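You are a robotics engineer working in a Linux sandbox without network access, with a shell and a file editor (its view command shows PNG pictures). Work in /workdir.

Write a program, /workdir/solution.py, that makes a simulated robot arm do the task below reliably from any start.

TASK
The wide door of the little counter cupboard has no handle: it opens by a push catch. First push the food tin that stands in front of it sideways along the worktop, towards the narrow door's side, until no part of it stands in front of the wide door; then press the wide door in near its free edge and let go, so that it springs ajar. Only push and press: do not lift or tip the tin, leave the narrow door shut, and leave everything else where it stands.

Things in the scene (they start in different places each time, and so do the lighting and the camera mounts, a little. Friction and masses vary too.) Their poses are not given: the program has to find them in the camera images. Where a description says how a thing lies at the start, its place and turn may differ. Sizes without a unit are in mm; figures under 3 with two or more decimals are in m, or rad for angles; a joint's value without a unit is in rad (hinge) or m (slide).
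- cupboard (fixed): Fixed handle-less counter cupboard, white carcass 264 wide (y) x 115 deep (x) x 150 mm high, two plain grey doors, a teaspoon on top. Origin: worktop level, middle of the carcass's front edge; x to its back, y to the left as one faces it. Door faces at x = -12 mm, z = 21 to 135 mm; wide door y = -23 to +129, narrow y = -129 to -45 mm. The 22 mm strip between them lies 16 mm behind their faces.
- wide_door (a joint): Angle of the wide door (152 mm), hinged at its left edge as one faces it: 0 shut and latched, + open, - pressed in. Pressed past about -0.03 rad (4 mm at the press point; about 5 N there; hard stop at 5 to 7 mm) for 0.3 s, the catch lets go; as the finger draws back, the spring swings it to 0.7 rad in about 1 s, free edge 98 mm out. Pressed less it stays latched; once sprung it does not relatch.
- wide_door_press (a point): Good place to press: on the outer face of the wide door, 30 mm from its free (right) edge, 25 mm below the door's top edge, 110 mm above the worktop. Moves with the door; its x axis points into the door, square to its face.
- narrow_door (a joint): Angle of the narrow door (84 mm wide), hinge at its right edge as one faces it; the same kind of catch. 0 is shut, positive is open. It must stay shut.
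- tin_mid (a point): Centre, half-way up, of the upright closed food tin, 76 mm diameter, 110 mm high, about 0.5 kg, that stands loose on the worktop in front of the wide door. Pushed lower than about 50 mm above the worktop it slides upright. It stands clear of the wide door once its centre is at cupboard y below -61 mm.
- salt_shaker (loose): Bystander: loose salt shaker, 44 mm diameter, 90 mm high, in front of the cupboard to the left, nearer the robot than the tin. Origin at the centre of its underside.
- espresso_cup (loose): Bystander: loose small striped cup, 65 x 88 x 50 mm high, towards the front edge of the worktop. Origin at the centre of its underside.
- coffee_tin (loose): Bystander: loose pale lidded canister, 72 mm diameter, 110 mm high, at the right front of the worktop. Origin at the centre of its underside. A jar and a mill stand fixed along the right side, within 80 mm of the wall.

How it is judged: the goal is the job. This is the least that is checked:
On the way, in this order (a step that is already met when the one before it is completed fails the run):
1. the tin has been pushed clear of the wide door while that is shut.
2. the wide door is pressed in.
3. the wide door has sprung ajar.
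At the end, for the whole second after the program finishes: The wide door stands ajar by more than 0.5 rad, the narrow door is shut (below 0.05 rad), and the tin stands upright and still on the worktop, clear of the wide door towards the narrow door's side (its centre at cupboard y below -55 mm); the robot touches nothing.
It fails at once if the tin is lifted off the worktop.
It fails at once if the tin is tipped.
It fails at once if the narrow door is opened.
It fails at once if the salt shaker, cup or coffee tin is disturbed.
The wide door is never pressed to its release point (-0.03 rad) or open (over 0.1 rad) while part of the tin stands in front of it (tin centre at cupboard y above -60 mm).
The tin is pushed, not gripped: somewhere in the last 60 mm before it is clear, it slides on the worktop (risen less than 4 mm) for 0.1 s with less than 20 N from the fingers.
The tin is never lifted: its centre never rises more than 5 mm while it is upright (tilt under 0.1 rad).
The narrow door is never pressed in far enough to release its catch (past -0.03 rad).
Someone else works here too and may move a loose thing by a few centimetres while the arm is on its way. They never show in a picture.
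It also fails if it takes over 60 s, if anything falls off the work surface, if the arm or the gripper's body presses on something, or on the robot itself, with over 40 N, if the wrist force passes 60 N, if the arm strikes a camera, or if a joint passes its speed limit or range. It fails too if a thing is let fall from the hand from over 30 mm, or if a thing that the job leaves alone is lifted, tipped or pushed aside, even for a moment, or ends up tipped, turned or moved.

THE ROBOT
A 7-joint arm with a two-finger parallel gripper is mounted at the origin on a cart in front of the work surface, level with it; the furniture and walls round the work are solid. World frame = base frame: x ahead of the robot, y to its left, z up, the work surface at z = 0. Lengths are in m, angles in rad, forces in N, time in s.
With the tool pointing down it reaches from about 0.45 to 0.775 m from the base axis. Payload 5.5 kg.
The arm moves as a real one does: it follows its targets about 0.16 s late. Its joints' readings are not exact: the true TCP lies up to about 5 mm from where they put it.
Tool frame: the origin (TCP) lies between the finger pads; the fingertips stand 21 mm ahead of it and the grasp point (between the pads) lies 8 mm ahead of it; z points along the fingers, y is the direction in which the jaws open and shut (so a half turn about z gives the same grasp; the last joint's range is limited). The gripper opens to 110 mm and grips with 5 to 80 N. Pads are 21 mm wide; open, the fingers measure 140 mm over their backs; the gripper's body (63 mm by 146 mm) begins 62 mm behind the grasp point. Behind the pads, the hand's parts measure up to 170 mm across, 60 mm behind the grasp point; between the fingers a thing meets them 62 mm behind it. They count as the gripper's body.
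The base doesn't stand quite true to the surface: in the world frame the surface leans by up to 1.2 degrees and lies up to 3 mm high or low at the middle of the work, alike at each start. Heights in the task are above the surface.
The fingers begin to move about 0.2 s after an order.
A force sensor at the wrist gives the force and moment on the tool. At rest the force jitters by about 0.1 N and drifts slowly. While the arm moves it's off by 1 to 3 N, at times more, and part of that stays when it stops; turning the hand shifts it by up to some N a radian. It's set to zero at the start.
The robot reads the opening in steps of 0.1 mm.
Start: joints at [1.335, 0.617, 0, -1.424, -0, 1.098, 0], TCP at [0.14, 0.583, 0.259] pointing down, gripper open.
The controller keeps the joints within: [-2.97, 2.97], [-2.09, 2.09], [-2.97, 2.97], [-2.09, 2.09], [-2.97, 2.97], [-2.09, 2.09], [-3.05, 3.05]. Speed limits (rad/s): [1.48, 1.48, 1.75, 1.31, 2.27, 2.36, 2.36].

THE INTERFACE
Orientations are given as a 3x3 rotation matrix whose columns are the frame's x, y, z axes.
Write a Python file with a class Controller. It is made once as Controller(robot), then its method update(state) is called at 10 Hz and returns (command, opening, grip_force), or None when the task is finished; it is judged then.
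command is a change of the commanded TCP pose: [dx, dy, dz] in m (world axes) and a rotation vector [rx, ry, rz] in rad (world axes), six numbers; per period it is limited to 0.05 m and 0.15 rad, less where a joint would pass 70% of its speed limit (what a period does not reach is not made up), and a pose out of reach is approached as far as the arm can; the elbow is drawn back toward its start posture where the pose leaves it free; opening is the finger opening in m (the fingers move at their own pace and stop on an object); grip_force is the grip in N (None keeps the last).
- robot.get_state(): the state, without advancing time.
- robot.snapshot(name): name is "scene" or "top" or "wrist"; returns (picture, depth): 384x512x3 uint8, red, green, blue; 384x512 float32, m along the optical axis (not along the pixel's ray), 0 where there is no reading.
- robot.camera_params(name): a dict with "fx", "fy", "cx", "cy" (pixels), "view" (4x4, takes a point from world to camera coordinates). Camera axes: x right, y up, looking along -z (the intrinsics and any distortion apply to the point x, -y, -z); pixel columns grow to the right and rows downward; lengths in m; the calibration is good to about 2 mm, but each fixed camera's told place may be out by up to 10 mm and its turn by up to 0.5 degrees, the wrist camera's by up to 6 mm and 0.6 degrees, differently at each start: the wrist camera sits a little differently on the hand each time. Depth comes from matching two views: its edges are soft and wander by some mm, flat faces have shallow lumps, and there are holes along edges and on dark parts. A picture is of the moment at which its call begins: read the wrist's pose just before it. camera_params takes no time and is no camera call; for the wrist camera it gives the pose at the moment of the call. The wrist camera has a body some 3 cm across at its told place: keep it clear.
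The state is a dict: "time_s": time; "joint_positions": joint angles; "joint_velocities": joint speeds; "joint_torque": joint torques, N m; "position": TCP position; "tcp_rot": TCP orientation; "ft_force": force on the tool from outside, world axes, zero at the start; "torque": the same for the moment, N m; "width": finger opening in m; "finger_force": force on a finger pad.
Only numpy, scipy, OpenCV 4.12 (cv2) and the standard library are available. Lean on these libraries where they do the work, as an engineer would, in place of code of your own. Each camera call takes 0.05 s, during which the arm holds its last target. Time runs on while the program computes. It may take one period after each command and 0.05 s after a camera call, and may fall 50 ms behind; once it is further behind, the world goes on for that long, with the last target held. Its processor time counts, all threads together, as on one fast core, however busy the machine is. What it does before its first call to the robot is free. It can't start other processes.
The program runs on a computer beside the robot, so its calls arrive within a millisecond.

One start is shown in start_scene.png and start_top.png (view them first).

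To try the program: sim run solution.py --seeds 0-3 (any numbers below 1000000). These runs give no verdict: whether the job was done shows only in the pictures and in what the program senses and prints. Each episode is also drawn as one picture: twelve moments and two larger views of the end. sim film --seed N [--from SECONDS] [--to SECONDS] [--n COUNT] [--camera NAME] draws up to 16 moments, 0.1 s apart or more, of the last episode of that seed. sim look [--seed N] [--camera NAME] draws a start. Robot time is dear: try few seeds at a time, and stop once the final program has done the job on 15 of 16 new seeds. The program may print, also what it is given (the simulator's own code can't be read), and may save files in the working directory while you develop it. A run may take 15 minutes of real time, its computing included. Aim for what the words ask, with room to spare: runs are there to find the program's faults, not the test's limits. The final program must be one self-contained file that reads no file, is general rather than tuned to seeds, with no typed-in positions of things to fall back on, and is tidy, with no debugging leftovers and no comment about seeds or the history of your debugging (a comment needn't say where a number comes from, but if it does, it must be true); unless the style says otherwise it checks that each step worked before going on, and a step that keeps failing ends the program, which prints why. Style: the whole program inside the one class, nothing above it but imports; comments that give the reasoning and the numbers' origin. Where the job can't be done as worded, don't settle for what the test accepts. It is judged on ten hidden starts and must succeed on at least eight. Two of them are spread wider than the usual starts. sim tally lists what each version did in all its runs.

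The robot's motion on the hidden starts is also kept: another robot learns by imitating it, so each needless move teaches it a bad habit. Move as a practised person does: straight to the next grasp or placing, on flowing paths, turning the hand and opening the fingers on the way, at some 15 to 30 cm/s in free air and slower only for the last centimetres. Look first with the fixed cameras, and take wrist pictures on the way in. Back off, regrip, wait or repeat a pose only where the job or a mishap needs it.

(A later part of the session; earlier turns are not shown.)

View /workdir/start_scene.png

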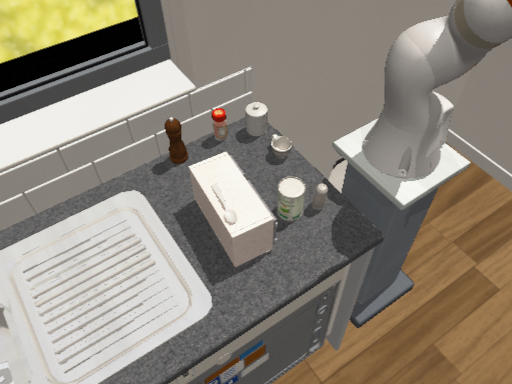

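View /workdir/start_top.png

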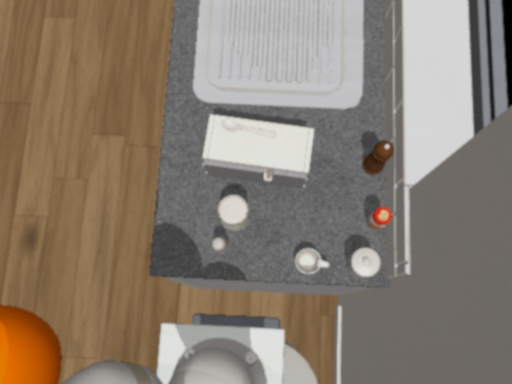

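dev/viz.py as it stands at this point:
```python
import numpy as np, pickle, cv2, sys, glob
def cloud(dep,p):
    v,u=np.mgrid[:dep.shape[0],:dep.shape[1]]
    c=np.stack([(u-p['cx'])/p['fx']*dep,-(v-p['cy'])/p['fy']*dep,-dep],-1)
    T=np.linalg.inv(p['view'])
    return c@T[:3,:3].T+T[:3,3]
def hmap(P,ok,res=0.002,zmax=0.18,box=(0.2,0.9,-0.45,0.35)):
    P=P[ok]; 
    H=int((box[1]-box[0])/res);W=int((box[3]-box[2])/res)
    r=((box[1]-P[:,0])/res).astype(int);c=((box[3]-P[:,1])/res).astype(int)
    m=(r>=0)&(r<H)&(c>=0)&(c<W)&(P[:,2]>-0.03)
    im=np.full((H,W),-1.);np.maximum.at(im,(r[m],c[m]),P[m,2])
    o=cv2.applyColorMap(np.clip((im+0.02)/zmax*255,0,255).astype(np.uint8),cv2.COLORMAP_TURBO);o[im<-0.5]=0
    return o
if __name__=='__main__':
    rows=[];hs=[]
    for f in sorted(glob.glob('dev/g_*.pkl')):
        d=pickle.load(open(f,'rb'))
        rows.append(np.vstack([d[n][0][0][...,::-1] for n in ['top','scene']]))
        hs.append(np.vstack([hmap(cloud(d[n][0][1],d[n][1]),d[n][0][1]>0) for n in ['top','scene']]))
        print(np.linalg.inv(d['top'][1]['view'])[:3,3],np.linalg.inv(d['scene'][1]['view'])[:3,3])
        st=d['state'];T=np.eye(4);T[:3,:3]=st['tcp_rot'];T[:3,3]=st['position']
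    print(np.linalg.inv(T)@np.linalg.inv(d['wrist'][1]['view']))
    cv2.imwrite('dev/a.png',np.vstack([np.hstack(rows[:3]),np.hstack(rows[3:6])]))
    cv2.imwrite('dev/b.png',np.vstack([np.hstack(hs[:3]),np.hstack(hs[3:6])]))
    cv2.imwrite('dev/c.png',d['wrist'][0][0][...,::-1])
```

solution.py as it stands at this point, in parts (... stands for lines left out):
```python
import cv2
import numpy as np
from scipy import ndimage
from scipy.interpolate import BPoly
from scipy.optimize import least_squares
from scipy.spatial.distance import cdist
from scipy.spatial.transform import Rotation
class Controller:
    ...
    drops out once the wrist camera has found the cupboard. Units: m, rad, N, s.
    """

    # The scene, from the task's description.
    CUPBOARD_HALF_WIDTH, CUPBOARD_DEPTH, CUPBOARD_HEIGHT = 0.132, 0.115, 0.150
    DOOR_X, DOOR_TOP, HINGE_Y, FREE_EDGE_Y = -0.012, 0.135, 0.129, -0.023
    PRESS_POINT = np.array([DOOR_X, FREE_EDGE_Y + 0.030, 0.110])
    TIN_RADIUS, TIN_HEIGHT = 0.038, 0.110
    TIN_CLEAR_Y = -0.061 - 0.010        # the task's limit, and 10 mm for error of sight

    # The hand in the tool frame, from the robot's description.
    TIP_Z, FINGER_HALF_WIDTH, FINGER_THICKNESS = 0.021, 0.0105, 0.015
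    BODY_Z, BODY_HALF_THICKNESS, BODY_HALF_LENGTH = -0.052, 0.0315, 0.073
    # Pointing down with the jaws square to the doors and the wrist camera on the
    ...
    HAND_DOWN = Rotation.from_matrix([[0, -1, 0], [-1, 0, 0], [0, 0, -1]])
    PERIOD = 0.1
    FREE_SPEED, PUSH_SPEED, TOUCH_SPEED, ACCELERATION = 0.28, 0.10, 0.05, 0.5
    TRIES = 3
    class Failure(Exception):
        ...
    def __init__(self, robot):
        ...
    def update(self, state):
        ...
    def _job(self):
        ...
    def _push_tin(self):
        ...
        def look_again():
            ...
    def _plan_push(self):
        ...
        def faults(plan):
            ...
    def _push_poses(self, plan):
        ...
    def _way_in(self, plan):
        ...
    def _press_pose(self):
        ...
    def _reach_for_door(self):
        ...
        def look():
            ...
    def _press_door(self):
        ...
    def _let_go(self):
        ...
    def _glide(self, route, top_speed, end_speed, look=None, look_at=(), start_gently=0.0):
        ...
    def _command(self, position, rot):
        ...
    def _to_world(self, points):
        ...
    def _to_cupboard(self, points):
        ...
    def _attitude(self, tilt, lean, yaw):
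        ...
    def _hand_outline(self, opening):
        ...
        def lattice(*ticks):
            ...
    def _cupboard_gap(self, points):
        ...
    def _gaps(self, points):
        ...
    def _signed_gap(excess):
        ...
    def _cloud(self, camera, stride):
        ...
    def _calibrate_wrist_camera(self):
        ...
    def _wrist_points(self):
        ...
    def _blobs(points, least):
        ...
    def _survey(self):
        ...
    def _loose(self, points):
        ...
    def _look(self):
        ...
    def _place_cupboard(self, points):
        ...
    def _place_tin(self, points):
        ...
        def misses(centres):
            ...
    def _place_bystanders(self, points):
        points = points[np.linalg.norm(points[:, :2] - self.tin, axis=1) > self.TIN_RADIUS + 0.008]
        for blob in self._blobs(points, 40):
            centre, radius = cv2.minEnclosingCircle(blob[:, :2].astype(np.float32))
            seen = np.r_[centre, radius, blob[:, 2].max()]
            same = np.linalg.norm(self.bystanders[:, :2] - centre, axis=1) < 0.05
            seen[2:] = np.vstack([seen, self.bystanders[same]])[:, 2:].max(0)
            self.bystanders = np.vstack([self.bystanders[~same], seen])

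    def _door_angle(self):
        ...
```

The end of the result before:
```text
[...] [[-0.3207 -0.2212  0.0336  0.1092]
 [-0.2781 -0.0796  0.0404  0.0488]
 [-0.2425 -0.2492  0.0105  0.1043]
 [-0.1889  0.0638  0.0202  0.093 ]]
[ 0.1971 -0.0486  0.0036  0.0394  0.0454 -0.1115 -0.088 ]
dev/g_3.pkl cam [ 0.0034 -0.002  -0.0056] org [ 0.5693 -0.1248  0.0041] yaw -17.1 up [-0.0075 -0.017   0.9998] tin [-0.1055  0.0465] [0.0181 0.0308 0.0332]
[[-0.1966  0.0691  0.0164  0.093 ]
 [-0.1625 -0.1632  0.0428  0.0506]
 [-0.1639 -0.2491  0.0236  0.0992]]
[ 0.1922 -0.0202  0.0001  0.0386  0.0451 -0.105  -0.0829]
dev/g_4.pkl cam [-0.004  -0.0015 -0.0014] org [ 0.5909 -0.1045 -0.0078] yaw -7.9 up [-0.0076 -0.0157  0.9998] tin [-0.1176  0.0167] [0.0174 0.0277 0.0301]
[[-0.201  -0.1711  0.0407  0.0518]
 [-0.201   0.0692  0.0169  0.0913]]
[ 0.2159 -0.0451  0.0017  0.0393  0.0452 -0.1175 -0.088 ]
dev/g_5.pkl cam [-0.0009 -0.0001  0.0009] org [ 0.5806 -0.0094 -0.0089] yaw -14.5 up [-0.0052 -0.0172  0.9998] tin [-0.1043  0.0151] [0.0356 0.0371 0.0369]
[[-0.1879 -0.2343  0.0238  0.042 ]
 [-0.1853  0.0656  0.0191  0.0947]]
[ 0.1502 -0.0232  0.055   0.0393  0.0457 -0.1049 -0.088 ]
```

```bash
cd /workdir; sed -i 's/seen = np.r_\[centre, radius, blob/seen = np.r_[centre, max(radius, self.SHAKER_RADIUS), blob/; s/^    TIN_RADIUS, TIN_HEIGHT = 0.038, 0.110/    TIN_RADIUS, TIN_HEIGHT, SHAKER_RADIUS = 0.038, 0.110, 0.022/' solution.py
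cat > dev/tail.py <<'E'


import pickle, time
Base = Controller
class Tap:
    def __init__(s, r, log): s.r, s.log = r, log
    def get_state(s): return s.r.get_state()
    def camera_params(s, n): return s.r.camera_params(n)
    def snapshot(s, n):
        st, p = s.r.get_state(), s.r.camera_params(n)
        o = s.r.snapshot(n); s.log.append((n, st, p, o)); return o
class Controller(Base):
    def __init__(s, robot):
        np.set_printoptions(precision=4, suppress=True, linewidth=170)
        s.pics, s.ticks = [], []
        super().__init__(Tap(robot, s.pics))
    def _look(s, *a, **k):
        r = super()._look(*a, **k)
        near = s.bystanders[np.argmax(s.bystanders[:, 1])]
        print('look %.2f' % s.state['time_s'], r, 'tcp', s._to_cupboard(s.state['position']), 'org', s.origin, 'yaw %.1f' % np.degrees(np.arctan2(s.axes[1, 0], s.axes[0, 0])), 'up', s.axes[:2, 2], 'tin', s.tin, 'sh', near)
        return r
    def _survey(s):
        super()._survey(); print('survey org', s.origin, 'yaw %.1f' % np.degrees(np.arctan2(s.axes[1, 0], s.axes[0, 0])), 'tin', s.tin, 'sh', s.bystanders[np.argmax(s.bystanders[:, 1])], 'cam', s.camera_error)
    def _door_angle(s):
        a = super()._door_angle(); print('door %.2f' % s.state['time_s'], a); return a
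    def _press_door(s):
        print('plan', s.plan)
        return (yield from super()._press_door())
    def update(s, st):
        t = time.process_time()
        o = super().update(st)
        g = s.script.gi_yieldfrom
        s.ticks.append((st, s.target.copy(), s.target_rot.as_matrix(), s.origin.copy(), s.axes.copy(), g.__name__ if g else '', time.process_time() - t))
        if o is None:
            key = '%d_%d' % (round(s.origin[0] * 1e3), round(-s.origin[1] * 1e3))
            pickle.dump((s.ticks, s.pics), open('/workdir/dev/log_%s.pkl' % key, 'wb')); print('log', key)
        return o
E
cat > dev/run.sh <<'E'
cd /workdir; cat solution.py dev/tail.py > dev/logged.py; sim run dev/logged.py --seeds $1
E
cat > dev/show.py <<'E'
import pickle,sys,numpy as np
np.set_printoptions(precision=1,suppress=True,linewidth=200,floatmode='fixed')
T,P=pickle.load(open('dev/log_%s.pkl'%sys.argv[1],'rb'))
o,A=T[-1][3:5];last=None
for st,tg,R,_,_,ph,cpu in T:
    p=(st['position']-o)@A*1e3;v=0 if last is None else np.linalg.norm(p-last[0])/(st['time_s']-last[1]);last=p,st['time_s']
    if len(sys.argv)>2 and sys.argv[2] not in ph: continue
    print('%.2f'%st['time_s'],ph[:8],p,(tg-o)@A*1e3,'v%3.0f'%v,'F',st['ft_force']@A,'w%.0f'%(st['width']*1e3),'q4 %.2f'%st['joint_positions'][3],'cpu%.0f'%(cpu*1e3))
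E
sh dev/run.sh 0; ls pics dev
```

```text
seed 0: ran (10.2 s)
  peaks (forces smoothed over 0.04 s; joint_speed as a share of its limit): {'wrist_N': 17.14, 'joint_speed': 0.44}
  printed:
    survey org [ 0.5658 -0.1254  0.0042] yaw -15.8 tin [-0.1007  0.0503] sh [-0.1912  0.0747  0.022   0.0947] cam [ 0.0033 -0.0021 -0.0058]
    look 2.50 None tcp [-0.1747  0.223   0.2007] org [ 0.5673 -0.1245 -0.0076] yaw -16.5 up [ 0.0042 -0.0167] tin [-0.1546  0.1058] sh [-0.1997  0.0805  0.022   0.0947]
    look 2.85 None tcp [-0.1363  0.1862  0.1453] org [ 0.5672 -0.1247 -0.0077] yaw -16.6 up [ 0.004  -0.0181] tin [-0.107   0.0476] sh [-0.1997  0.0805  0.022   0.0947]
    look 3.20 None tcp [-0.1183  0.1451  0.0827] org [ 0.5678 -0.125  -0.0073] yaw -16.4 up [ 0.0033 -0.0163] tin [-0.1078  0.0479] sh [-0.1986  0.0907  0.022   0.0947]
    look 5.45 None tcp [-0.1049 -0.0158  0.0784] org [ 0.5676 -0.1249 -0.0076] yaw -16.4 up [ 0.0033 -0.0183] tin [-0.105  -0.0787] sh [-0.1837  0.0697  0.022   0.0947]
    plan [ 0.1382 -0.0199  0.0371  0.0395  0.0457 -0.1049 -0.0802]
    door 8.70 0.503553843413338
    door 8.85 0.6253469399941071
    Done: the tin is clear and the wide door stands ajar.
    log 568_125
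seed 0 drawn, picture: /workdir/pics/film_7_0.png
1 run
dev:
a.png
b.png
c.png
g_0.pkl
g_1.pkl
g_2.pkl
g_3.pkl
g_4.pkl
g_5.pkl
grab.py
log_568_125.pkl
logged.py
off.py
run.sh
show.py
tail.py
v2.py
v3.py
viz.py

pics:
film_7_0.png
```

View /workdir/pics/film_7_0.png

```bash
cd /workdir; python3 dev/show.py 568_125; cat > dev/pics.py <<'E'
import sys; sys.path.insert(0,'dev')
from viz import *
T,P=pickle.load(open('dev/log_%s.pkl'%sys.argv[1],'rb'))
ims=[cv2.putText(o[0][...,::-1].copy(),'%s %.2f'%(n,st['time_s']),(5,20),0,.6,(0,0,255),2) for n,st,p,o in P[1:]]
while len(ims)%3: ims.append(ims[0]*0)
cv2.imwrite('dev/a.png',np.vstack([np.hstack(ims[i:i+3]) for i in range(0,len(ims),3)]))
E
python3 dev/pics.py 568_125
```

View /workdir/dev/a.png

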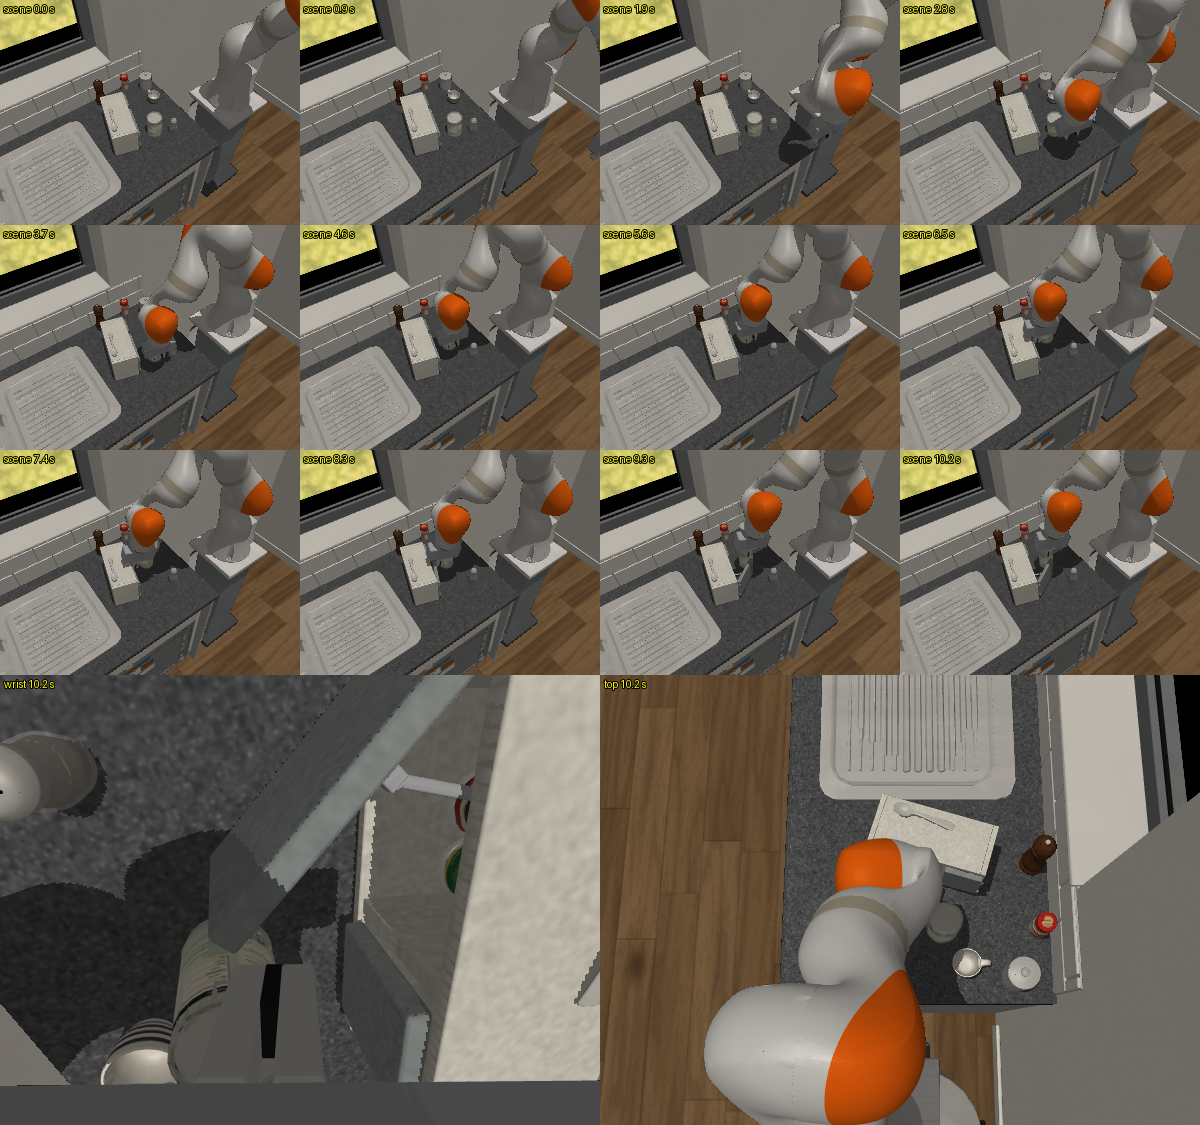

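```text
0.00 _push_ti [-611.9  563.3  251.7] [-607.8  560.5  252.0] v  0 F [0.0 0.0 0.0] w111 q4 -1.42 cpu131
0.20 _push_ti [-611.6  563.1  251.7] [-599.7  554.7  252.8] v  2 F [-1.0  0.5 -0.1] w111 q4 -1.43 cpu0
0.30 _push_ti [-609.0  561.2  251.9] [-587.4  546.1  253.8] v 32 F [-1.2  0.5  0.1] w111 q4 -1.43 cpu0
0.40 _push_ti [-602.9  557.0  252.4] [-571.1  534.6  255.0] v 74 F [-1.4  0.6  0.3] w85 q4 -1.45 cpu0
0.50 _push_ti [-592.8  550.0  253.3] [-550.8  520.1  256.4] v123 F [-1.2  0.7  0.1] w48 q4 -1.47 cpu1
0.60 _push_ti [-578.7  540.2  254.4] [-528.0  503.9  257.7] v172 F [-1.6  0.5 -0.1] w40 q4 -1.50 cpu0
0.70 _push_ti [-560.6  527.7  255.7] [-505.3  487.5  258.8] v221 F [-1.5  0.4 -0.0] w39 q4 -1.54 cpu0
0.80 _push_ti [-539.5  512.9  257.0] [-482.7  471.1  259.5] v257 F [-0.8  0.3 -0.4] w38 q4 -1.58 cpu0
0.90 _push_ti [-517.3  497.1  258.2] [-460.1  454.6  259.9] v273 F [-0.5 -0.4 -0.2] w38 q4 -1.62 cpu0
1.00 _push_ti [-494.8  480.9  259.1] [-437.5  438.0  260.0] v278 F [-0.1  0.3 -0.5] w38 q4 -1.66 cpu0
1.10 _push_ti [-472.2  464.5  259.7] [-415.1  421.3  259.7] v279 F [-0.1  0.1 -0.2] w38 q4 -1.69 cpu0
1.20 _push_ti [-449.7  448.0  259.9] [-392.7  404.4  258.9] v280 F [ 0.3  0.9 -0.3] w38 q4 -1.72 cpu1
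1.30 _push_ti [-427.2  431.3  259.7] [-370.4  387.5  257.6] v280 F [-0.9 -0.3 -0.2] w38 q4 -1.74 cpu0
1.40 _push_ti [-404.7  414.6  259.2] [-348.3  370.5  255.8] v280 F [-0.4  1.0 -0.4] w38 q4 -1.76 cpu1
1.50 _push_ti [-382.4  397.7  258.1] [-326.3  353.3  253.3] v280 F [-0.2  0.8 -0.1] w38 q4 -1.78 cpu0
1.60 _push_ti [-360.3  380.8  256.6] [-304.5  336.1  250.1] v280 F [-0.3  0.8  0.1] w38 q4 -1.79 cpu0
1.70 _push_ti [-338.2  363.7  254.4] [-282.9  318.7  246.0] v280 F [-0.2  0.1 -0.1] w38 q4 -1.80 cpu0
1.80 _push_ti [-316.3  346.5  251.6] [-261.6  301.2  241.0] v279 F [-0.6  0.3 -0.2] w38 q4 -1.81 cpu0
1.90 _push_ti [-294.7  329.2  248.0] [-240.8  283.6  234.8] v280 F [ 0.3 -0.0  0.0] w38 q4 -1.81 cpu0
2.00 _push_ti [-273.3  311.8  243.5] [-220.4  265.9  227.3] v279 F [-0.1 -0.1  0.1] w38 q4 -1.82 cpu0
2.10 _push_ti [-252.3  294.3  237.8] [-200.8  248.2  218.1] v279 F [-0.3  0.0  0.6] w38 q4 -1.81 cpu0
2.20 _push_ti [-231.7  276.7  231.0] [-182.1  230.6  206.9] v279 F [-0.9 -0.4  0.2] w38 q4 -1.81 cpu1
2.30 _push_ti [-211.7  259.0  222.7] [-164.7  213.3  193.5] v279 F [-0.3  0.7  0.7] w38 q4 -1.81 cpu0
2.40 _push_ti [-192.5  241.4  212.6] [-149.2  196.4  177.5] v279 F [ 0.1 -0.0 -0.4] w38 q4 -1.80 cpu0
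2.50 _push_ti [-174.5  224.0  200.3] [-138.4  188.7  156.6] v279 F [-0.2 -0.2  0.0] w38 q4 -1.80 cpu45
2.65 _push_ti [-154.0  202.4  181.4] [-131.3  182.2  133.1] v235 F [ 0.0 -1.2  1.2] w38 q4 -1.79 cpu0
2.75 _push_ti [-144.0  193.9  165.8] [-128.5  176.6  108.0] v204 F [0.4 0.2 0.3] w38 q4 -1.78 cpu0
2.85 _push_ti [-135.8  186.8  145.2] [-121.1  155.2   87.8] v233 F [ 1.1 -0.8  0.8] w33 q4 -1.76 cpu51
3.00 _push_ti [-129.3  177.6  115.3] [-115.2  134.2   73.4] v213 F [-0.7  2.6 -0.0] w32 q4 -1.74 cpu1
3.10 _push_ti [-123.9  164.1   98.1] [-109.6  114.1   66.2] v225 F [ 0.3  2.4 -0.6] w32 q4 -1.76 cpu0
3.20 _push_ti [-118.0  145.2   82.7] [-109.3  105.8   65.2] v251 F [-0.2 -0.7 -1.7] w39 q4 -1.77 cpu64
3.35 _push_ti [-111.4  120.6   69.7] [-109.1  100.8   65.2] v191 F [ 0.5 -1.8 -1.1] w39 q4 -1.79 cpu1
3.45 _push_ti [-109.9  111.2   66.7] [-109.0   95.8   65.2] v100 F [-0.1 -0.7 -0.4] w40 q4 -1.79 cpu0
3.55 _push_ti [-109.4  104.4   65.6] [-108.9   90.8   65.2] v 68 F [ 0.2 -0.4 -0.8] w40 q4 -1.80 cpu0
3.65 _push_ti [-109.1   98.9   65.3] [-108.8   85.8   65.2] v 56 F [-0.2 -0.1 -0.6] w40 q4 -1.81 cpu0
3.75 _push_ti [-109.0   93.8   65.2] [-108.5   75.8   65.2] v 51 F [-0.0  0.8 -0.6] w40 q4 -1.81 cpu1
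3.85 _push_ti [-108.8   88.3   65.2] [-108.3   65.8   65.2] v 54 F [ 0.1  1.8 -0.0] w40 q4 -1.82 cpu0
3.95 _push_ti [-108.5   80.5   65.2] [-108.1   55.8   65.3] v 78 F [-0.2  1.6 -0.4] w40 q4 -1.82 cpu0
4.05 _push_ti [-108.3   71.2   65.2] [-107.8   45.8   65.3] v 93 F [-0.0  1.2 -0.3] w40 q4 -1.83 cpu0
4.15 _push_ti [-108.1   61.5   65.2] [-107.6   35.8   65.3] v 97 F [ 0.0  0.8 -0.5] w40 q4 -1.84 cpu0
4.25 _push_ti [-107.8   51.5   65.2] [-107.3   25.8   65.3] v100 F [ 0.2  0.6 -0.2] w40 q4 -1.84 cpu0
4.35 _push_ti [-107.6   41.6   65.3] [-107.1   15.8   65.3] v100 F [ 0.0  0.5 -1.1] w40 q4 -1.85 cpu0
4.45 _push_ti [-107.3   31.6   65.3] [-106.9    5.8   65.4] v100 F [ 0.1  1.2 -1.2] w40 q4 -1.86 cpu0
4.55 _push_ti [-107.1   21.5   65.3] [-106.6   -4.2   65.4] v100 F [ 0.2  1.4 -1.2] w40 q4 -1.86 cpu1
4.65 _push_ti [-106.8   11.6   65.4] [-106.4  -14.2   65.4] v100 F [ 0.2  0.9 -1.1] w40 q4 -1.87 cpu0
4.75 _push_ti [-106.6    1.5   65.4] [-106.1  -24.2   65.4] v100 F [-0.0  0.3 -0.6] w40 q4 -1.87 cpu1
4.85 _push_ti [-106.4   -8.4   65.4] [-106.0  -32.0   65.4] v100 F [ 0.1  0.4 -1.3] w40 q4 -1.87 cpu0
4.95 _push_ti [-106.2  -18.3   65.4] [-105.9  -34.3   65.4] v 98 F [ 0.1  0.6 -1.1] w40 q4 -1.88 cpu1
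5.05 _reach_f [-106.0  -26.7   65.4] [-105.9  -29.6   67.1] v 84 F [ 0.0 -0.5 -0.9] w40 q4 -1.88 cpu0
5.15 _reach_f [-105.9  -31.2   65.6] [-105.8  -21.0   72.2] v 45 F [-0.4 -1.2 -1.3] w40 q4 -1.88 cpu0
5.25 _reach_f [-105.9  -30.1   66.8] [-104.9  -10.3   82.6] v 16 F [ 0.1 -1.9 -0.7] w40 q4 -1.88 cpu1
5.35 _reach_f [-105.8  -24.4   70.5] [-101.7   -0.8   97.5] v 69 F [ 0.3 -0.7 -0.9] w40 q4 -1.89 cpu0
5.45 _reach_f [-104.9  -15.8   78.4] [-94.2   5.4 112.1] v117 F [-0.2 -0.3 -1.2] w40 q4 -1.90 cpu14
5.60 _reach_f [-101.8   -3.9   93.9] [-80.2   8.7 122.5] v132 F [-0.7  0.2 -0.7] w40 q4 -1.92 cpu1
5.70 _reach_f [-96.4   1.7 104.9] [-62.7   9.7 126.6] v135 F [-1.2  0.2  0.1] w40 q4 -1.94 cpu0
5.80 _reach_f [-85.9   6.0 115.4] [-48.8   9.9 127.3] v155 F [-1.0  0.5  0.8] w14 q4 -1.93 cpu1
5.90 _reach_f [-71.5   8.4 122.3] [-39.9   9.9 127.4] v161 F [-0.2 -0.5  1.2] w2 q4 -1.91 cpu1
6.00 _reach_f [-57.4   9.5 125.6] [-36.8   9.9 127.4] v145 F [1.1 0.9 0.6] w0 q4 -1.88 cpu1
6.10 _press_d [-46.6   9.8 126.8] [-35.5   9.9 127.4] v109 F [1.2 0.5 0.0] w0 q4 -1.86 cpu1
6.20 _press_d [-40.3   9.9 127.2] [-34.2   9.9 127.4] v 63 F [ 0.9 -0.0 -0.1] w0 q4 -1.84 cpu0
6.30 _press_d [-37.1   9.8 127.3] [-33.0   9.9 127.4] v 32 F [ 0.2 -0.2 -0.3] w0 q4 -1.83 cpu0
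6.40 _press_d [-35.2   9.8 127.4] [-31.8   9.9 127.4] v 19 F [ 0.2 -0.0 -0.4] w0 q4 -1.82 cpu0
6.50 _press_d [-33.8   9.9 127.4] [-30.6   9.9 127.4] v 14 F [-0.1 -0.0 -0.3] w0 q4 -1.82 cpu0
6.60 _press_d [-32.5   9.9 127.4] [-29.5   9.9 127.4] v 13 F [ 0.1 -0.1 -0.3] w0 q4 -1.81 cpu0
6.70 _press_d [-31.3   9.8 127.4] [-28.3   9.9 127.4] v 12 F [ 0.2  0.2 -0.2] w0 q4 -1.81 cpu0
6.80 _press_d [-30.3   9.8 127.3] [-27.7   9.9 127.4] v 10 F [-3.7  0.4  1.3] w0 q4 -1.81 cpu0
6.90 _press_d [-29.2   9.9 127.3] [-26.9   9.9 127.4] v 11 F [-2.8  0.3  1.6] w0 q4 -1.80 cpu0
7.00 _press_d [-28.3   9.9 127.3] [-26.1   9.9 127.4] v  9 F [-2.6  0.5  1.1] w0 q4 -1.80 cpu0
7.10 _press_d [-27.5   9.9 127.3] [-25.3   9.9 127.4] v  8 F [-2.3  0.6  1.0] w0 q4 -1.80 cpu0
7.20 _press_d [-26.7   9.9 127.3] [-24.4   9.9 127.4] v  8 F [-1.9  0.7  0.6] w0 q4 -1.80 cpu0
7.30 _press_d [-25.8   9.9 127.4] [-23.5   9.9 127.4] v  9 F [-1.3  0.6  0.4] w0 q4 -1.79 cpu0
7.40 _press_d [-25.1   9.9 127.3] [-23.4   9.9 127.4] v  7 F [-7.1  1.8  3.7] w0 q4 -1.79 cpu0
7.50 _press_d [-24.7   9.9 127.3] [-23.9   9.9 127.4] v  4 F [-11.2   2.2   8.5] w0 q4 -1.79 cpu0
7.60 _press_d [-24.3   9.9 127.2] [-24.7   9.9 127.4] v  3 F [-13.5   2.4  10.2] w0 q4 -1.79 cpu0
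7.70 _press_d [-24.4   9.9 127.3] [-25.4   9.9 127.4] v  1 F [-12.0   1.8   9.3] w0 q4 -1.79 cpu0
7.80 _press_d [-24.9   9.9 127.3] [-25.7   9.9 127.4] v  5 F [-9.7  1.6  7.2] w0 q4 -1.79 cpu0
7.90 _let_go [-25.5   9.9 127.3] [-30.6   9.9 128.2] v  5 F [-8.6  1.2  6.3] w0 q4 -1.79 cpu0
8.00 _let_go [-26.2  10.0 127.4] [-40.2   9.9 131.0] v  8 F [-5.3  0.9  2.8] w0 q4 -1.79 cpu0
8.10 _let_go [-29.6   9.9 127.9] [-53.4   9.9 138.0] v 34 F [-2.6  0.4 -3.8] w0 q4 -1.80 cpu0
8.20 _let_go [-36.7   9.8 130.0] [-68.3   9.9 151.3] v 74 F [-1.8  0.4 -3.1] w0 q4 -1.83 cpu1
8.30 _let_go [-47.4   9.9 135.5] [-79.3   9.9 165.9] v121 F [-0.3  0.3 -2.8] w0 q4 -1.86 cpu0
8.40 _let_go [-60.3   9.9 145.6] [-86.0   9.9 177.4] v163 F [-1.3  0.4 -1.6] w0 q4 -1.89 cpu0
8.50 _let_go [-72.0  10.0 158.4] [-89.7   9.9 184.9] v173 F [-0.6  0.2 -0.2] w0 q4 -1.92 cpu0
8.60 _let_go [-80.6  10.0 170.4] [-90.8   9.9 187.4] v148 F [-0.3 -0.4 -0.0] w0 q4 -1.95 cpu0
8.70 _let_go [-86.2  10.0 179.4] [-90.8   9.9 187.4] v106 F [-0.5 -0.3  0.9] w0 q4 -1.96 cpu9
8.85  [-89.8   9.9 185.8] [-90.8   9.9 187.4] v 49 F [-0.4  0.1 -0.0] w0 q4 -1.97 cpu13
```

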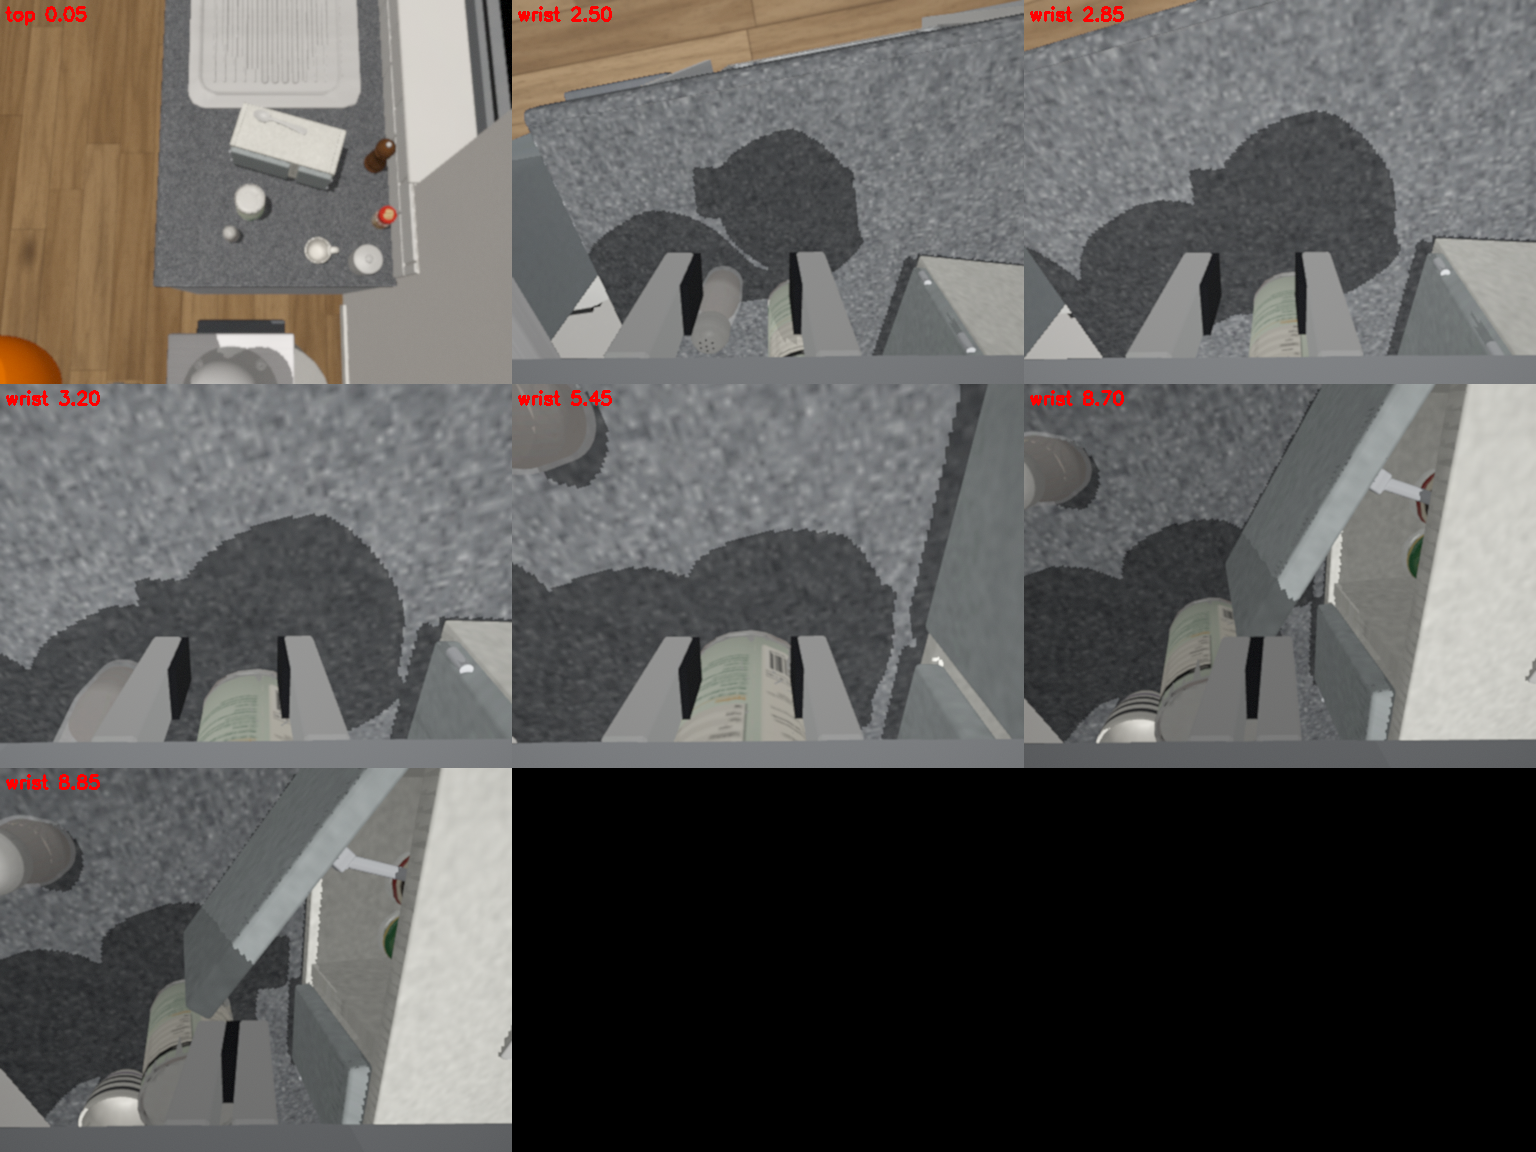

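```bash
cd /workdir; cat solution.py > dev/probe.py; cat >> dev/probe.py <<'E'

import pickle
Base=Controller
class Controller(Base):
    def _job(s):
        s.target = s.state["position"].copy(); s.target_rot = Rotation.from_matrix(s.state["tcp_rot"]); s.speed=0; s.opening=0.11
        s._calibrate_wrist_camera(); s._survey()
        log=[]
        def snap(n): 
            st=s.robot.get_state(); p=s.robot.camera_params(n); log.append((n,st,p,s.robot.snapshot(n)))
        snap('top'); s.opening=0.04
        g=np.r_[s.tin,0]
        way=[g+[0,.17,.27],g+[0,.07,.20]]
        for k,c in enumerate(s._glide(lambda:(way,s._attitude(.26,0,0)),.28,0)):
            yield c
            if k%2 and k>5: snap('top')
        for k in range(4):
            yield s._command(s.target,s.target_rot)
        snap('top'); snap('wrist')
        key='%d_%d' % (round(s.origin[0] * 1e3), round(-s.origin[1] * 1e3))
        pickle.dump((s.origin,s.axes,s.tin,log),open('/workdir/dev/probe_%s.pkl'%key,'wb'));print(key)
E
sim run dev/probe.py --seeds 10-17 | grep -v peaks
cat > dev/pa.py <<'E'
import sys,pickle,glob; sys.path.insert(0,'/workdir')
import numpy as np,cv2
from solution import Controller
np.set_printoptions(precision=0,suppress=True,linewidth=200)
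ims=[]
for f in sorted(glob.glob('dev/probe_*.pkl')):
    o,A,tin,log=pickle.load(open(f,'rb'));print(f)
    tops=[l for l in log if l[0]=='top']
    d0=tops[0][3][1]
    c=Controller(None);c.origin,c.axes=o,A
    for n,st,p,im in tops:
        c.robot=type('R',(),dict(camera_params=lambda s,n:p,snapshot=lambda s,n:im))()
        P=c._loose(c._to_cupboard(c._cloud('top',1)))
        B=sorted([(*cv2.minEnclosingCircle(b[:,:2].astype(np.float32))[0],) for b in c._blobs(P,40)],key=lambda b:-b[1])
        print('  %.2f d=%.2f'%(st['time_s'],np.linalg.norm(c._to_cupboard(st['position'])-[*tin,.055])),*(np.array(B)*1e3))
    ims.append(np.hstack([t[3][0][60:310,130:420,::-1] for t in (tops[0],tops[-4],tops[-3],tops[-1])]))
cv2.imwrite('dev/a.png',np.vstack(ims))
E
python3 dev/pa.py
```

View /workdir/dev/a.png

```text
seed 10: ran (5.65 s)
  printed:
    628_105
seed 11: ran (5.4 s)
  printed:
    559_121
seed 12: ran (5.4 s)
  printed:
    598_50
seed 13: ran (5.05 s)
  printed:
    606_-34
seed 14: ran (5.4 s)
  printed:
    588_65
seed 15: ran (5.15 s)
  printed:
    567_4
seed 16: ran (5.55 s)
  printed:
    546_109
seed 17: ran (5.65 s)
  printed:
    558_165
seed 10 drawn, picture: /workdir/pics/film_15_10.png
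seed 11 drawn, picture: /workdir/pics/film_15_11.png
seed 12 drawn, picture: /workdir/pics/film_15_12.png
seed 13 drawn, picture: /workdir/pics/film_15_13.png
seed 14 drawn, picture: /workdir/pics/film_15_14.png
seed 15 drawn, picture: /workdir/pics/film_15_15.png
seed 16 drawn, picture: /workdir/pics/film_15_16.png
seed 17 drawn, picture: /workdir/pics/film_15_17.png
8 run
dev/probe_546_109.pkl
  0.10 d=0.78 [-196.   68.] [-106.   -4.] [-206. -119.] [-200. -249.]
  0.95 d=0.67 [-195.   70.] [-106.   -3.] [-207. -116.] [-199. -249.]
  1.20 d=0.61 [-194.   70.] [-105.   -1.] [-206. -119.] [-198. -248.]
  1.45 d=0.56 [-195.   69.] [-106.   -2.] [-207. -118.] [-200. -249.]
  1.70 d=0.51 [-194.   69.] [-105.   -2.] [-207. -120.] [-201. -247.]
  1.95 d=0.46 [-194.   69.] [-107.   -3.] [-206. -120.] [-199. -249.]
  2.20 d=0.41 [-195.   70.] [-106.   -3.] [-211. -120.] [-199. -249.]
  2.45 d=0.36 [-195.   69.] [-107.   -3.] [-209. -120.] [-199. -249.]
  2.70 d=0.31 [-194.   69.] [-106.   -4.] [-208. -118.] [-201. -249.]
  2.95 d=0.27 [-196.   70.] [-106.   -2.] [-209. -118.] [-199. -248.]
  3.20 d=0.22 [-194.   69.] [-106.   -2.] [-210. -130.] [-201. -248.]
  3.45 d=0.19 [-194.   70.] [-105.   -4.] [-209. -119.] [-199. -249.]
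  3.70 d=0.17 [-194.   70.] [-106.   -4.] [-206. -119.] [-199. -247.]
  4.15 d=0.16 [-195.   70.] [-106.   -3.] [-209. -120.] [-199. -249.]
dev/probe_558_165.pkl
  0.10 d=0.81 [-187.   68.] [-112.   22.] [-245.  -53.] [-205. -203.] [-114. -228.] [ -28. -247.]
  0.95 d=0.70 [-187.   68.] [-113.   22.] [-246.  -53.] [-204. -206.] [-115. -225.] [ -28. -249.]
  1.20 d=0.65 [-187.   70.] [-114.   23.] [-246.  -54.] [-203. -205.] [-112. -227.] [ -29. -248.]
  1.45 d=0.59 [-189.   69.] [-112.   22.] [-246.  -52.] [-204. -205.] [-119. -225.] [ -33. -248.]
  1.70 d=0.54 [-185.   68.] [-113.   23.] [-242.  -58.] [-202. -204.] [-114. -228.] [ -38. -249.]
  1.95 d=0.49 [-188.   68.] [-113.   24.] [-246.  -53.] [-204. -206.] [-113. -229.] [ -34. -248.]
  2.20 d=0.44 [-187.   67.] [-112.   25.] [-245.  -54.] [-204. -204.] [-115. -227.] [ -32. -248.]
  2.45 d=0.39 [-188.   66.] [-114.   22.] [-249.  -52.] [-204. -204.] [-113. -228.] [ -35. -249.]
  2.70 d=0.34 [-188.   68.] [-112.   23.] [-243.  -56.] [-202. -203.] [-114. -227.] [ -36. -249.]
  2.95 d=0.29 [-188.   67.] [-112.   23.] [-245.  -54.] [-206. -204.] [-117. -226.] [ -33. -248.]
  3.20 d=0.25 [-187.   67.] [-113.   24.] [-249.  -52.] [-207. -209.] [-114. -227.] [ -33. -248.]
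  3.45 d=0.21 [-186.   66.] [-114.   25.] [-245.  -53.] [-203. -203.] [-118. -227.] [ -39. -249.]
  3.70 d=0.18 [-188.   65.] [-112.   26.] [-243.  -55.] [-206. -204.] [-115. -227.] [ -29. -248.]
  4.25 d=0.16 [-187.   69.] [-112.   23.] [-249.  -52.] [-202. -202.] [-116. -225.] [ -30. -249.]
dev/probe_559_121.pkl
  0.10 d=0.74 [-185.   62.] [-114.   45.] [-174. -192.]
  0.95 d=0.63 [-186.   61.] [-112.   45.] [-177. -194.]
  1.20 d=0.58 [-184.   63.] [-111.   45.] [-176. -193.]
  1.45 d=0.53 [-184.   63.] [-113.   45.] [-176. -206.]
  1.70 d=0.48 [-186.   61.] [-113.   46.] [-174. -194.]
  1.95 d=0.43 [-186.   60.] [-114.   44.] [-178. -195.]
  2.20 d=0.38 [-184.   63.] [-112.   46.] [-179. -196.]
  2.45 d=0.33 [-186.   62.] [-113.   45.] [-176. -195.]
  2.70 d=0.29 [-187.   60.] [-114.   45.] [-178. -196.]
  2.95 d=0.25 [-186.   63.] [-113.   47.] [-174. -195.]
  3.20 d=0.21 [-186.   60.] [-113.   46.] [-175. -194.]
  3.45 d=0.18 [-186.   57.] [-111.   45.] [-174. -195.]
  4.00 d=0.16 [-185.   61.] [-111.   44.] [-178. -196.]
dev/probe_567_4.pkl
  0.10 d=0.68 [-192.   67.] [-109.    3.]
  0.95 d=0.57 [-192.   69.] [-108.    1.]
  1.20 d=0.52 [-194.   68.] [-108.    3.]
  1.45 d=0.47 [-191.   70.] [-107.    5.]
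  1.70 d=0.42 [-191.   67.] [-109.    3.]
  1.95 d=0.38 [-193.   69.] [-108.    3.]
  2.20 d=0.33 [-193.   68.] [-108.    2.]
  2.45 d=0.29 [-190.   71.] [-107.    2.]
  2.70 d=0.25 [-193.   70.] [-108.    1.]
  2.95 d=0.21 [-192.   69.] [-108.    1.]
  3.20 d=0.18 [-191.   71.] [-109.    3.]
  3.75 d=0.16 [-192.   70.] [-108.    3.]
dev/probe_588_65.pkl
  0.10 d=0.76 [-196.   73.] [-107.   30.] [-284.  -85.] [-312. -192.]
  0.95 d=0.65 [-196.   71.] [-106.   29.] [-283.  -85.] [-314. -192.]
  1.20 d=0.59 [-197.   72.] [-108.   28.] [-283.  -82.] [-314. -192.]
  1.45 d=0.54 [-197.   71.] [-108.   30.] [-282.  -84.] [-313. -192.]
  1.70 d=0.49 [-195.   70.] [-108.   27.] [-286.  -83.] [-314. -191.]
  1.95 d=0.44 [-197.   70.] [-108.   32.] [-275.  -93.] [-313. -194.]
  2.20 d=0.39 [-195.   69.] [-107.   29.] [-281.  -84.] [-314. -192.]
  2.45 d=0.34 [-195.   74.] [-108.   28.] [-284.  -83.] [-314. -192.]
  2.70 d=0.29 [-197.   71.] [-109.   29.] [-284.  -84.] [-316. -191.]
  2.95 d=0.24 [-197.   72.] [-107.   32.] [-281.  -86.] [-315. -192.]
  3.20 d=0.20 [-196.   72.] [-106.   29.] [-283.  -84.] [-315. -192.]
  3.45 d=0.18 [-195.   71.] [-108.   29.] [-280.  -88.] [-315. -193.]
  4.00 d=0.16 [-198.   73.] [-107.   30.] [-282.  -82.] [-314. -192.]
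dev/probe_598_50.pkl
  0.10 d=0.73 [-185.   73.] [-111.   11.] [-231. -214.]
  0.95 d=0.62 [-185.   69.] [-110.    8.] [-227. -215.]
  1.20 d=0.57 [-185.   69.] [-110.   10.] [-230. -216.]
  1.45 d=0.52 [-187.   71.] [-113.   10.] [-228. -215.]
  1.70 d=0.47 [-185.   71.] [-109.    6.] [-230. -215.]
  1.95 d=0.42 [-184.   71.] [-109.    8.] [-226. -222.]
  2.20 d=0.37 [-189.   70.] [-110.    9.] [-232. -215.]
  2.45 d=0.32 [-186.   71.] [-110.    8.] [-229. -215.]
  2.70 d=0.28 [-190.   69.] [-109.    7.] [-228. -218.]
  2.95 d=0.24 [-185.   70.] [-109.    8.] [-229. -215.]
  3.20 d=0.20 [-187.   70.] [-110.    9.] [-230. -213.]
  3.45 d=0.17 [-185.   71.] [-110.    9.] [-228. -215.]
  4.00 d=0.16 [-187.   72.] [-109.    9.] [-229. -215.]
dev/probe_606_-34.pkl
  0.10 d=0.63 [-188.   76.] [-116.   55.]
  0.95 d=0.53 [-188.   74.] [-116.   55.]
  1.20 d=0.48 [-186.   77.] [-114.   53.]
  1.45 d=0.43 [-186.   74.] [-115.   54.]
  1.70 d=0.38 [-190.   75.] [-116.   54.]
  1.95 d=0.34 [-187.   73.] [-115.   54.]
  2.20 d=0.29 [-186.   76.] [-115.   54.]
  2.45 d=0.25 [-186.   76.] [-114.   52.]
  2.70 d=0.21 [-186.   75.] [-116.   52.]
  2.95 d=0.18 [-186.   77.] [-116.   54.]
  3.20 d=0.16 [-187.   78.] [-116.   54.]
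  3.65 d=0.16 [-184.   79.] [-114.   53.]
dev/probe_628_105.pkl
  0.10 d=0.80 [-190.   76.] [-107.    6.] [-243. -189.]
  0.95 d=0.69 [-190.   77.] [-107.    6.] [-246. -189.]
  1.20 d=0.63 [-190.   77.] [-106.    2.] [-247. -187.]
  1.45 d=0.58 [-190.   75.] [-106.    7.] [-245. -187.]
  1.70 d=0.53 [-188.   76.] [-107.    6.] [-240. -187.]
  1.95 d=0.48 [-191.   77.] [-106.    3.] [-245. -188.]
  2.20 d=0.43 [-190.   73.] [-106.    6.] [-242. -187.]
  2.45 d=0.38 [-190.   76.] [-106.    3.] [-244. -188.]
  2.70 d=0.34 [-190.   75.] [-105.    5.] [-244. -188.]
  2.95 d=0.29 [-191.   75.] [-106.    4.] [-243. -187.]
  3.20 d=0.25 [-191.   77.] [-107.    8.] [-244. -187.]
  3.45 d=0.21 [-190.   74.] [-107.    6.] [-245. -185.]
  3.70 d=0.18 [-190.   78.] [-106.    4.] [-244. -187.]
  4.25 d=0.16 [-189.   73.] [-105.    3.] [-245. -189.]
```

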